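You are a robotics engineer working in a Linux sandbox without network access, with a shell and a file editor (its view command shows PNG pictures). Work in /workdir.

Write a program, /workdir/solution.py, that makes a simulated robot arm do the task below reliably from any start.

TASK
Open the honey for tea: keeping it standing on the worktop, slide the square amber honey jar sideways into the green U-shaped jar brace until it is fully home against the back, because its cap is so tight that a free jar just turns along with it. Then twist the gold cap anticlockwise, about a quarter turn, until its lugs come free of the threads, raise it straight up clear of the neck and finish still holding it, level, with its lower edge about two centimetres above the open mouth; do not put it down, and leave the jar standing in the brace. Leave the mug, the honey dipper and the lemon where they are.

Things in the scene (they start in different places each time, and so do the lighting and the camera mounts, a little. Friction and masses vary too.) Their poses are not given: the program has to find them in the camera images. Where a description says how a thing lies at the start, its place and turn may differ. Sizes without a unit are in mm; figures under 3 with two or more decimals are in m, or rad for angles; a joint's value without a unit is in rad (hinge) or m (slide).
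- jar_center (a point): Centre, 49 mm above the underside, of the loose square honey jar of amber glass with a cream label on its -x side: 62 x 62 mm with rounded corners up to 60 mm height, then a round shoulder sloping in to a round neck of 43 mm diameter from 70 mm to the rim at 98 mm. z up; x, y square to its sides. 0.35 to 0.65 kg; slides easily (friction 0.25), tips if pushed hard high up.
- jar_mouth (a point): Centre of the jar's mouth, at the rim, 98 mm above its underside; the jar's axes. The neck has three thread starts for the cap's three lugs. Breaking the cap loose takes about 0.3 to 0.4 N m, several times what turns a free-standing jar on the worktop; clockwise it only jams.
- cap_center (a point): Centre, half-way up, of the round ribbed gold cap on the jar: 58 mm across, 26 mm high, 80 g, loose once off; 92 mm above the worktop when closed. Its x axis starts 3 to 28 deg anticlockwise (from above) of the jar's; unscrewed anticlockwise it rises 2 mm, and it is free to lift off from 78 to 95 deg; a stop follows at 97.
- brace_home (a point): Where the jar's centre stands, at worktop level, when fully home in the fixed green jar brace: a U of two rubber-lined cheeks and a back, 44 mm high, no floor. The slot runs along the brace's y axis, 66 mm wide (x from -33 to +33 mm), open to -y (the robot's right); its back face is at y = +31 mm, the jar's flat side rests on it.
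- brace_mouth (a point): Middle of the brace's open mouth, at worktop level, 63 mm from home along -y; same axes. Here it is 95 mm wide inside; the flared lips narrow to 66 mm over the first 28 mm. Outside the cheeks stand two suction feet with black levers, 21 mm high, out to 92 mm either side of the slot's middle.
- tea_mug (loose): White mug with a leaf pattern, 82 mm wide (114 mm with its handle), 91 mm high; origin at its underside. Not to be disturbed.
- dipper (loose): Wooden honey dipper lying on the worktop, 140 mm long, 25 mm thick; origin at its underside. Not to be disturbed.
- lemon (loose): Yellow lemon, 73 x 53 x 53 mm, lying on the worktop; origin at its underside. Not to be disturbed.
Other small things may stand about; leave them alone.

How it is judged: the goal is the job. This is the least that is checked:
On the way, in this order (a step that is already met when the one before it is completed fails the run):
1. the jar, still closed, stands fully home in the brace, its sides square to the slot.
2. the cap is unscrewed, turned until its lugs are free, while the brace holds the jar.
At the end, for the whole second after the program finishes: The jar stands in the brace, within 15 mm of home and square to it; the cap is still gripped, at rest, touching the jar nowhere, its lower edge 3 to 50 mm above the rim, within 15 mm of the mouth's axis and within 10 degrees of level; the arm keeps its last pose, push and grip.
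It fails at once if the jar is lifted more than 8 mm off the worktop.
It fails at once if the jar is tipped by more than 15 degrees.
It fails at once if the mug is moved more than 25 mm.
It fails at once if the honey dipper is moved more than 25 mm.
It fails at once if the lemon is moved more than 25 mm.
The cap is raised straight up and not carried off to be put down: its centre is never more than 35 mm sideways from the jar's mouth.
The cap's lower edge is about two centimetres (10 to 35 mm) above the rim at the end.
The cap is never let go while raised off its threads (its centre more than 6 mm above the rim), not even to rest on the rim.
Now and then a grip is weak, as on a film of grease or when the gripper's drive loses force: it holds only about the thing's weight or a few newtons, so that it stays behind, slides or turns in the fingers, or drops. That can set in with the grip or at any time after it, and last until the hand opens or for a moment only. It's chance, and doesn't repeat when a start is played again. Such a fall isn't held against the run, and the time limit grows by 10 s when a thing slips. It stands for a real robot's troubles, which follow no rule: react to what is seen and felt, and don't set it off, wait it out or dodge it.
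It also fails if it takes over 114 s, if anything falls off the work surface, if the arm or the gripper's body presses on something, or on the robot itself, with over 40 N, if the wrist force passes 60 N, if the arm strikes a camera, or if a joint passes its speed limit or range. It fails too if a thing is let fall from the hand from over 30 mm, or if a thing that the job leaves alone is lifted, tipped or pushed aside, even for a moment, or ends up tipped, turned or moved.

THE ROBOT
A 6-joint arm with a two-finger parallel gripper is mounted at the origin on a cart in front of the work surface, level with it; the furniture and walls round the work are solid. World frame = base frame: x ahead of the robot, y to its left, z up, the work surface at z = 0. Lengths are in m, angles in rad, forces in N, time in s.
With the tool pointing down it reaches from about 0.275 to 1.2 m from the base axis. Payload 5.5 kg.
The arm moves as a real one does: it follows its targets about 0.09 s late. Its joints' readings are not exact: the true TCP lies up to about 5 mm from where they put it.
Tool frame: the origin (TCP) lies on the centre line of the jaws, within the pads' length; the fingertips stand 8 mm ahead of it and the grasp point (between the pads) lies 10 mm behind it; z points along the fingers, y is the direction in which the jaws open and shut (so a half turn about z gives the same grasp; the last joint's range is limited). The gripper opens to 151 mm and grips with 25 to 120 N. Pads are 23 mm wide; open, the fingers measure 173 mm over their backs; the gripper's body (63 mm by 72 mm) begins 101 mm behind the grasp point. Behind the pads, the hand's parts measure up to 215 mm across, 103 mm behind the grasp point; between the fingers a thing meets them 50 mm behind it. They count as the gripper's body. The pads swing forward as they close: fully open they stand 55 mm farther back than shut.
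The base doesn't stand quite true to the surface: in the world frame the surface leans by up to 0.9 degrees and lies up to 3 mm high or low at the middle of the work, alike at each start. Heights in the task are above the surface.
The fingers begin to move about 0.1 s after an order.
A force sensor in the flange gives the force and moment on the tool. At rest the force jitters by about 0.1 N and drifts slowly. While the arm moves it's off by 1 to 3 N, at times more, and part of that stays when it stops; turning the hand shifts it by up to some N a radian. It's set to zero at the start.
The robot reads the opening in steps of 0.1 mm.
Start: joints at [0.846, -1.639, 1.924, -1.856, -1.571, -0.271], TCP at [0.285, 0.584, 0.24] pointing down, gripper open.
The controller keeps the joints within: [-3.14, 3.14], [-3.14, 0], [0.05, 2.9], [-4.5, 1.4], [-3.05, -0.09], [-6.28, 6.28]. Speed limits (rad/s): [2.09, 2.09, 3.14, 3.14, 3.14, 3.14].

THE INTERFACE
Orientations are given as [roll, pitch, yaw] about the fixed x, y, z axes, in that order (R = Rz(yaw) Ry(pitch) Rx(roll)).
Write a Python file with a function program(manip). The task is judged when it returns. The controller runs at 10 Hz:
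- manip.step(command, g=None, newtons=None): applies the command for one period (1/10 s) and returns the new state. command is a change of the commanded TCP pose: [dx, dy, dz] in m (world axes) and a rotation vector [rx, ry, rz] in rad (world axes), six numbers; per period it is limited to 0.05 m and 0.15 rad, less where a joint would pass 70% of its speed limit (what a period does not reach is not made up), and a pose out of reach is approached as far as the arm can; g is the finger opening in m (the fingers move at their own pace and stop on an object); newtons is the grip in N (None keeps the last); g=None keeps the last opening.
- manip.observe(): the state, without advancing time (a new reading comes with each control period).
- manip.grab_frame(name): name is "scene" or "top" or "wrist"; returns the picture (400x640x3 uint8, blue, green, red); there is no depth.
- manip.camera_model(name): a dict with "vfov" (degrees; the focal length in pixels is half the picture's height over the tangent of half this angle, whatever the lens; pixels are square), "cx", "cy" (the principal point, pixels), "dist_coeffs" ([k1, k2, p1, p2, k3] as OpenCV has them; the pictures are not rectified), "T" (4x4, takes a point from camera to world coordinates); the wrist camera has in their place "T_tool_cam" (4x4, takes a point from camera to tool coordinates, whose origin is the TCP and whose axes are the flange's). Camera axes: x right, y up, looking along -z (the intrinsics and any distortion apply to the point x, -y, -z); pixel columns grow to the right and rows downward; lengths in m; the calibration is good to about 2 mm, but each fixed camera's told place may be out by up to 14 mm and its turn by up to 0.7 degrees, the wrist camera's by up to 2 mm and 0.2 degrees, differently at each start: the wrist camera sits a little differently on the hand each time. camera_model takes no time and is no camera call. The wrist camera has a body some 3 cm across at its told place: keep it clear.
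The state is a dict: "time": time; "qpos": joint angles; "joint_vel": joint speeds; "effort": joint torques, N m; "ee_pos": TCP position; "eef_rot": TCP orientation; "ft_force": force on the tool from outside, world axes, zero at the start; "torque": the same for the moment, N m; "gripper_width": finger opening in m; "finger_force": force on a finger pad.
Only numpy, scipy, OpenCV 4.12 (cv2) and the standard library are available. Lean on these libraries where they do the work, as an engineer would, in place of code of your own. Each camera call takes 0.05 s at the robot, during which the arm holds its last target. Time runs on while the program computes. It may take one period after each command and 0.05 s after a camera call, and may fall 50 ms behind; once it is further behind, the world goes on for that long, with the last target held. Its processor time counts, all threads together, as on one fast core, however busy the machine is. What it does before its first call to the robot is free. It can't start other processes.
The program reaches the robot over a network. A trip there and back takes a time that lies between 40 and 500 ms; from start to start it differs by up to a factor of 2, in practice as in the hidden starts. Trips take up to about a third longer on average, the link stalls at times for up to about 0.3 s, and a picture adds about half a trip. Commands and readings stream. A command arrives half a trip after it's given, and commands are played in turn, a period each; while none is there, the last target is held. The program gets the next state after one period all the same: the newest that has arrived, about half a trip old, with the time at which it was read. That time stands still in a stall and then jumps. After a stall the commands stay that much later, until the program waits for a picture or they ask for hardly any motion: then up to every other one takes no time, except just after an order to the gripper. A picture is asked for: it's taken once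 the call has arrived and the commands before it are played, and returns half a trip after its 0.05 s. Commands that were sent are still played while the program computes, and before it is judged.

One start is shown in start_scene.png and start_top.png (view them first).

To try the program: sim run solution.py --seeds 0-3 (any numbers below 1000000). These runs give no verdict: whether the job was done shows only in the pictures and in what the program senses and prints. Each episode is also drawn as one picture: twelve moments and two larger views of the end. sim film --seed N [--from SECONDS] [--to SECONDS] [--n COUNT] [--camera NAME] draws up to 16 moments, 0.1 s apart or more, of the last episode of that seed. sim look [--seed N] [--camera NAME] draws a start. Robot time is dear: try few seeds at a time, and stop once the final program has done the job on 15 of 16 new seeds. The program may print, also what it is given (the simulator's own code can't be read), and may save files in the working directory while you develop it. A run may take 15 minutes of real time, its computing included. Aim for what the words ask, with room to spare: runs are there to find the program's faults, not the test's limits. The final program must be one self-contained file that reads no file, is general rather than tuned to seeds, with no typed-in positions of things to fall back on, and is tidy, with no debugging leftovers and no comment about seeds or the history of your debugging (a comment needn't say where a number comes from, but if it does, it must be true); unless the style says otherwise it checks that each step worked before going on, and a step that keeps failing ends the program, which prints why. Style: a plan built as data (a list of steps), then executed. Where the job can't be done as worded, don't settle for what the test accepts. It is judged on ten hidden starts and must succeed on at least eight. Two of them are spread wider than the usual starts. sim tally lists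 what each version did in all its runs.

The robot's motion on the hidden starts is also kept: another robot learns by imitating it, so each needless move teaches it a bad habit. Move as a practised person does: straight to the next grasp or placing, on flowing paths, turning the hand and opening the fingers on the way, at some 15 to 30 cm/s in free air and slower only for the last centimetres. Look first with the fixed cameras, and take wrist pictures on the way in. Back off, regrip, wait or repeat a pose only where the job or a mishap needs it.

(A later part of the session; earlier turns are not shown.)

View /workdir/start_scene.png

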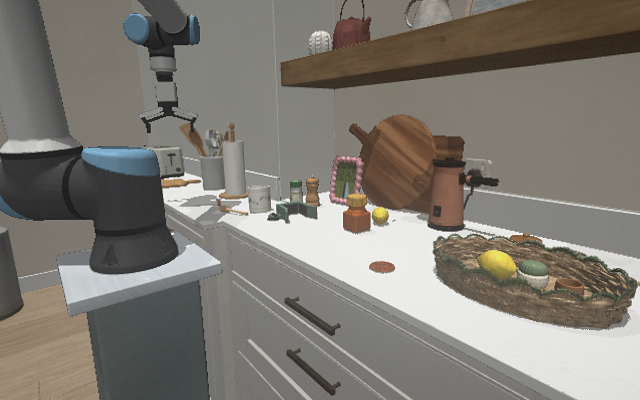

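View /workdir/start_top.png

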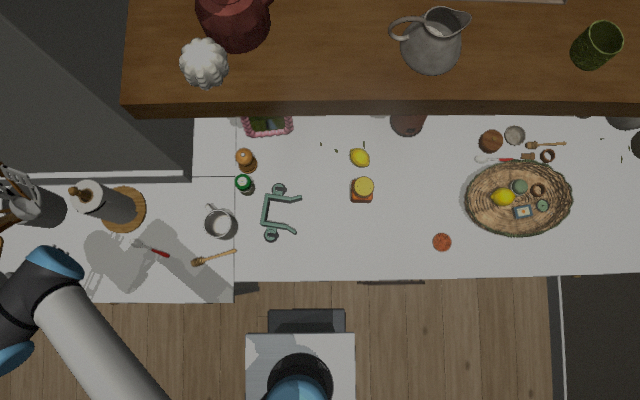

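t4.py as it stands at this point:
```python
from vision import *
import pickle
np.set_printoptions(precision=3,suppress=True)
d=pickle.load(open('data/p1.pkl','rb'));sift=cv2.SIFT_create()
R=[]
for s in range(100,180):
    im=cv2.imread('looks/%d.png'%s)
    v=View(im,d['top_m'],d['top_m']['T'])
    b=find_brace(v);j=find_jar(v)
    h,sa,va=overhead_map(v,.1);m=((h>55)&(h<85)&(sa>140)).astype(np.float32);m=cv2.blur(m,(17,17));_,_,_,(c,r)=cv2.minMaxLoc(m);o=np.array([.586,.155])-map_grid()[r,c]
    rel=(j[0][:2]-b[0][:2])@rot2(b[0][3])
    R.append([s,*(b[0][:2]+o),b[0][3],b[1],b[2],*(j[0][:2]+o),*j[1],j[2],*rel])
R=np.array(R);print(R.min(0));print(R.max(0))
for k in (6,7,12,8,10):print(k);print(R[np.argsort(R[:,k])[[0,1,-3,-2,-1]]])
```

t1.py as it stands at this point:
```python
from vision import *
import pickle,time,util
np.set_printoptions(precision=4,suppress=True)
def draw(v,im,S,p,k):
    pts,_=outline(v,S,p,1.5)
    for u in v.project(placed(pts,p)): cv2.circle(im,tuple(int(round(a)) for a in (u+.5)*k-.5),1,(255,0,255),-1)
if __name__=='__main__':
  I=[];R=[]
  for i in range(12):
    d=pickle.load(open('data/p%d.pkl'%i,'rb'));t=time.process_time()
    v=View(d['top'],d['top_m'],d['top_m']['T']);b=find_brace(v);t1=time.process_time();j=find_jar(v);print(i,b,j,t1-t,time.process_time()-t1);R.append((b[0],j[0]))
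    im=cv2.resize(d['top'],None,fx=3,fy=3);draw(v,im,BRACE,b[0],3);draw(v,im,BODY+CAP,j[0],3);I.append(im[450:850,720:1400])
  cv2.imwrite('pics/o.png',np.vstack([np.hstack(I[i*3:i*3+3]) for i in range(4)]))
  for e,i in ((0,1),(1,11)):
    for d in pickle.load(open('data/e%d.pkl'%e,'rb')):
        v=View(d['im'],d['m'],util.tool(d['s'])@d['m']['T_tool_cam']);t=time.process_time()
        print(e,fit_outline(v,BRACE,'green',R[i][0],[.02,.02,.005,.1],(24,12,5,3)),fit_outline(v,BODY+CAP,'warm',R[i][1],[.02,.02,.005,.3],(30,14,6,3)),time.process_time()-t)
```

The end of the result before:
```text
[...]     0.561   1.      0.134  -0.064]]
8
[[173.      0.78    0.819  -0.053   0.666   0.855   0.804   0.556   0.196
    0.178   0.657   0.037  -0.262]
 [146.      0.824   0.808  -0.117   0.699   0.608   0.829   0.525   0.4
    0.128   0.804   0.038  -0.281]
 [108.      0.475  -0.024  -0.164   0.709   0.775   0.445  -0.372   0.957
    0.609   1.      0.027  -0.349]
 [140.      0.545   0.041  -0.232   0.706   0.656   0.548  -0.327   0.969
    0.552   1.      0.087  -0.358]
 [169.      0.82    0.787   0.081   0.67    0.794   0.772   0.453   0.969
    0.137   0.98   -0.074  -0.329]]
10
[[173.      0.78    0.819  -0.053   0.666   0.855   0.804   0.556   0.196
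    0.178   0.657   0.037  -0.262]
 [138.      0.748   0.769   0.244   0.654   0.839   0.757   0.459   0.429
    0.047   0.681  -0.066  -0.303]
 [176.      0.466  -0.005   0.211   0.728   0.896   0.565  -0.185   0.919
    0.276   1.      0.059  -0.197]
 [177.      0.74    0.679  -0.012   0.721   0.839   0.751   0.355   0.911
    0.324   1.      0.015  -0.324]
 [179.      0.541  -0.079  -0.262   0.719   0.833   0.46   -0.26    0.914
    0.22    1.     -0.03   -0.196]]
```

```bash
cd /workdir; sed -i 's/(sa>140))/(sa>70))/; s/m=cv2.blur(m,(17,17));/m=cv2.blur(m,(17,17));m[:,:245]=0;m[:100]=0;m[125:]=0;/' t4.py; cat >> t4.py <<'E'
from t1 import draw
ids=[int(R[i,0]) for i in list(np.argsort(R[:,8])[:6])+list(np.argsort(R[:,5])[:3])+list(np.argsort(-R[:,9])[:3])];print(ids);I=[]
for s in ids:
    im=cv2.imread('looks/%d.png'%s);v=View(im,d['top_m'],d['top_m']['T']);b=find_brace(v);j=find_jar(v)
    im=cv2.resize(im,None,fx=2,fy=2);draw(v,im,BRACE,b[0],2);draw(v,im,BODY+CAP,j[0],2);I.append(im[220:580,420:1060])
cv2.imwrite('pics/o.png',np.vstack([np.hstack(I[i*3:i*3+3]) for i in range(4)]))
print(np.sort(R[:,6]))
E
python3 t4.py
```

View /workdir/pics/o.png

```text
[100.      0.417  -0.152  -0.343   0.602   0.253   0.362  -0.434   0.196
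   0.003   0.657  -0.163  -0.47 ]
[179.      0.74    0.679   0.292   0.75    0.906   0.751   0.355   0.969
   0.712   1.      0.17   -0.064]
6
[[155.      0.461  -0.017   0.025   0.731   0.831   0.362  -0.244   0.945
    0.384   1.     -0.104  -0.225]
 [123.      0.458   0.071  -0.265   0.694   0.853   0.369  -0.232   0.92
    0.368   1.     -0.006  -0.315]
 [167.      0.522  -0.062  -0.286   0.71    0.78    0.579  -0.223   0.887
    0.556   0.979   0.1    -0.138]
 [147.      0.445  -0.037   0.019   0.75    0.896   0.593  -0.417   0.878
    0.335   0.939   0.141  -0.383]
 [177.      0.74    0.679  -0.012   0.721   0.839   0.751   0.355   0.911
    0.324   1.      0.015  -0.324]]
7
[[126.      0.533   0.052   0.292   0.7     0.811   0.548  -0.434   0.919
    0.409   1.     -0.126  -0.47 ]
 [147.      0.445  -0.037   0.019   0.75    0.896   0.593  -0.417   0.878
    0.335   0.939   0.141  -0.383]
 [158.      0.539   0.05   -0.003   0.672   0.707   0.519  -0.132   0.432
    0.225   0.848  -0.019  -0.182]
 [113.      0.432   0.084   0.005   0.702   0.811   0.475  -0.107   0.899
    0.312   0.952   0.042  -0.191]
 [177.      0.74    0.679  -0.012   0.721   0.839   0.751   0.355   0.911
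    0.324   1.      0.015  -0.324]]
12
[[126.      0.533   0.052   0.292   0.7     0.811   0.548  -0.434   0.919
    0.409   1.     -0.126  -0.47 ]
 [117.      0.54    0.039  -0.15    0.706   0.815   0.504  -0.403   0.908
    0.568   1.      0.03   -0.442]
 [101.      0.426  -0.04    0.004   0.722   0.906   0.548  -0.161   0.911
    0.551   0.99    0.122  -0.121]
 [168.      0.478  -0.127   0.128   0.719   0.839   0.376  -0.262   0.914
    0.486   1.     -0.119  -0.12 ]
 [156.      0.417  -0.103  -0.315   0.703   0.898   0.525  -0.205   0.929
    0.561   1.      0.134  -0.064]]
8
[[173.      0.474   0.051  -0.053   0.666   0.855   0.498  -0.212   0.196
    0.178   0.657   0.037  -0.262]
 [146.      0.506   0.04   -0.117   0.699   0.608   0.511  -0.243   0.4
    0.128   0.804   0.038  -0.281]
 [108.      0.475  -0.024  -0.164   0.709   0.775   0.445  -0.372   0.957
    0.609   1.      0.027  -0.349]
 [140.      0.542   0.038  -0.232   0.706   0.656   0.545  -0.33    0.969
    0.552   1.      0.087  -0.358]
 [169.      0.487   0.019   0.081   0.67    0.794   0.439  -0.315   0.969
    0.137   0.98   -0.074  -0.329]]
10
[[173.      0.474   0.051  -0.053   0.666   0.855   0.498  -0.212   0.196
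    0.178   0.657   0.037  -0.262]
 [138.      0.436  -0.002   0.244   0.654   0.839   0.445  -0.312   0.429
    0.047   0.681  -0.066  -0.303]
 [176.      0.463  -0.008   0.211   0.728   0.896   0.562  -0.188   0.919
    0.276   1.      0.059  -0.197]
 [177.      0.74    0.679  -0.012   0.721   0.839   0.751   0.355   0.911
    0.324   1.      0.015  -0.324]
 [179.      0.541  -0.082  -0.262   0.719   0.833   0.46   -0.263   0.914
    0.22    1.     -0.03   -0.196]]
[173, 146, 138, 158, 171, 122, 100, 102, 151, 154, 162, 157]
[0.3622 0.3692 0.3696 0.3713 0.3715 0.3759 0.3763 0.3782 0.3997 0.4044
 0.4105 0.4116 0.4174 0.4258 0.4304 0.4328 0.4349 0.4372 0.4386 0.439
 0.44   0.441  0.4447 0.4448 0.445  0.4516 0.4519 0.4521 0.4548 0.4571
 0.458  0.4588 0.4588 0.4605 0.4614 0.463  0.4702 0.4736 0.4753 0.4821
 0.4832 0.4902 0.4935 0.4949 0.4952 0.4964 0.4977 0.4987 0.5024 0.5032
 0.5042 0.5056 0.5091 0.5098 0.5111 0.5117 0.5166 0.5187 0.5193 0.5194
 0.5247 0.5248 0.5258 0.5331 0.5447 0.5479 0.5481 0.5486 0.5499 0.551
 0.5511 0.5581 0.5607 0.5615 0.5625 0.5703 0.5783 0.5785 0.5926 0.7509]
```

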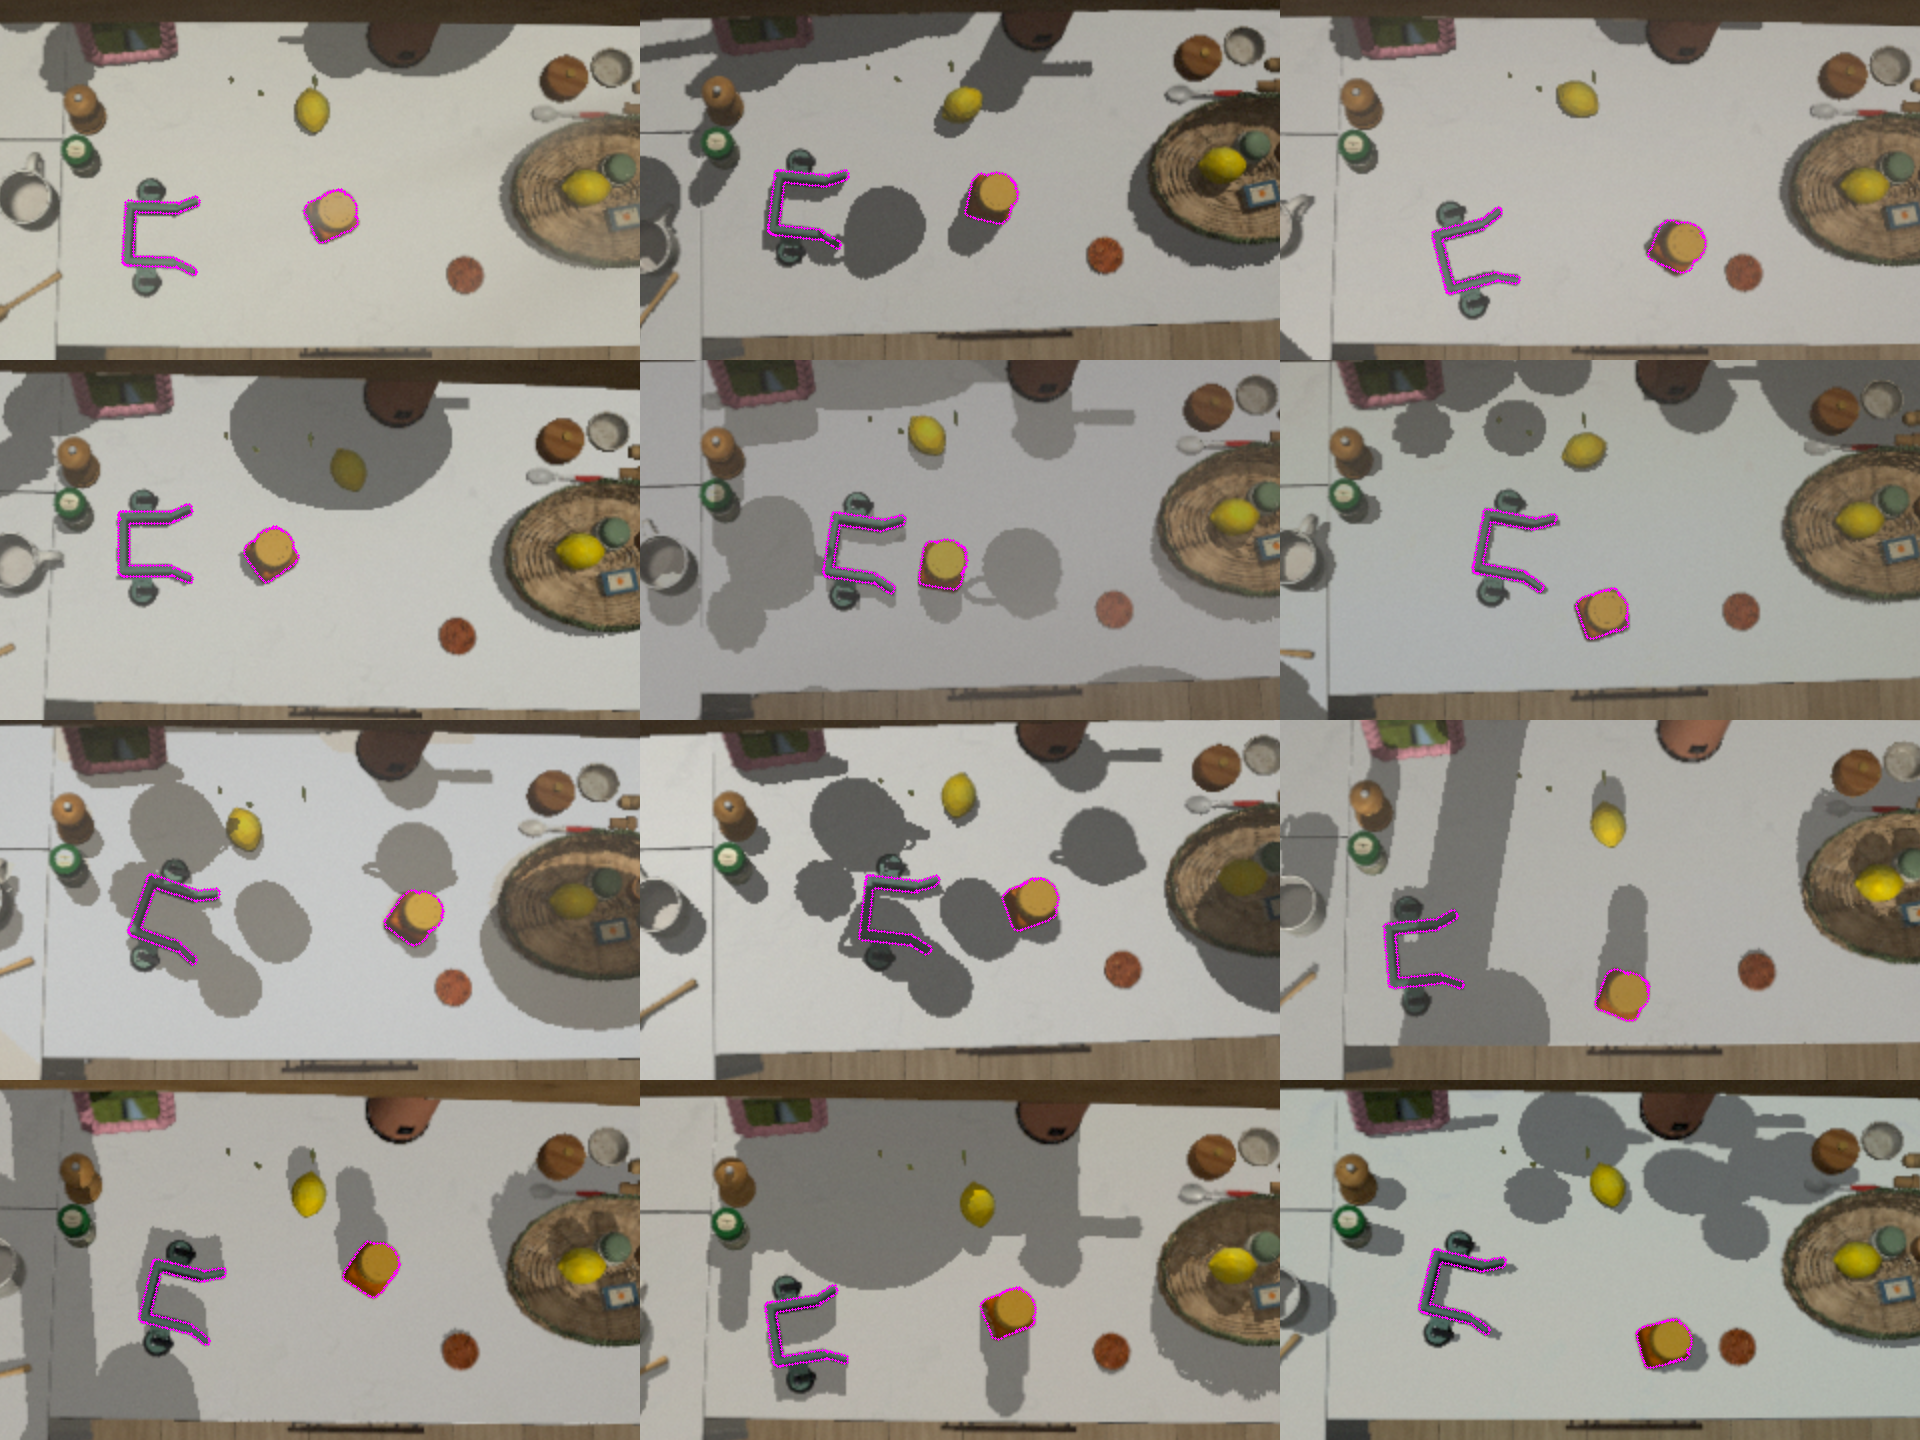

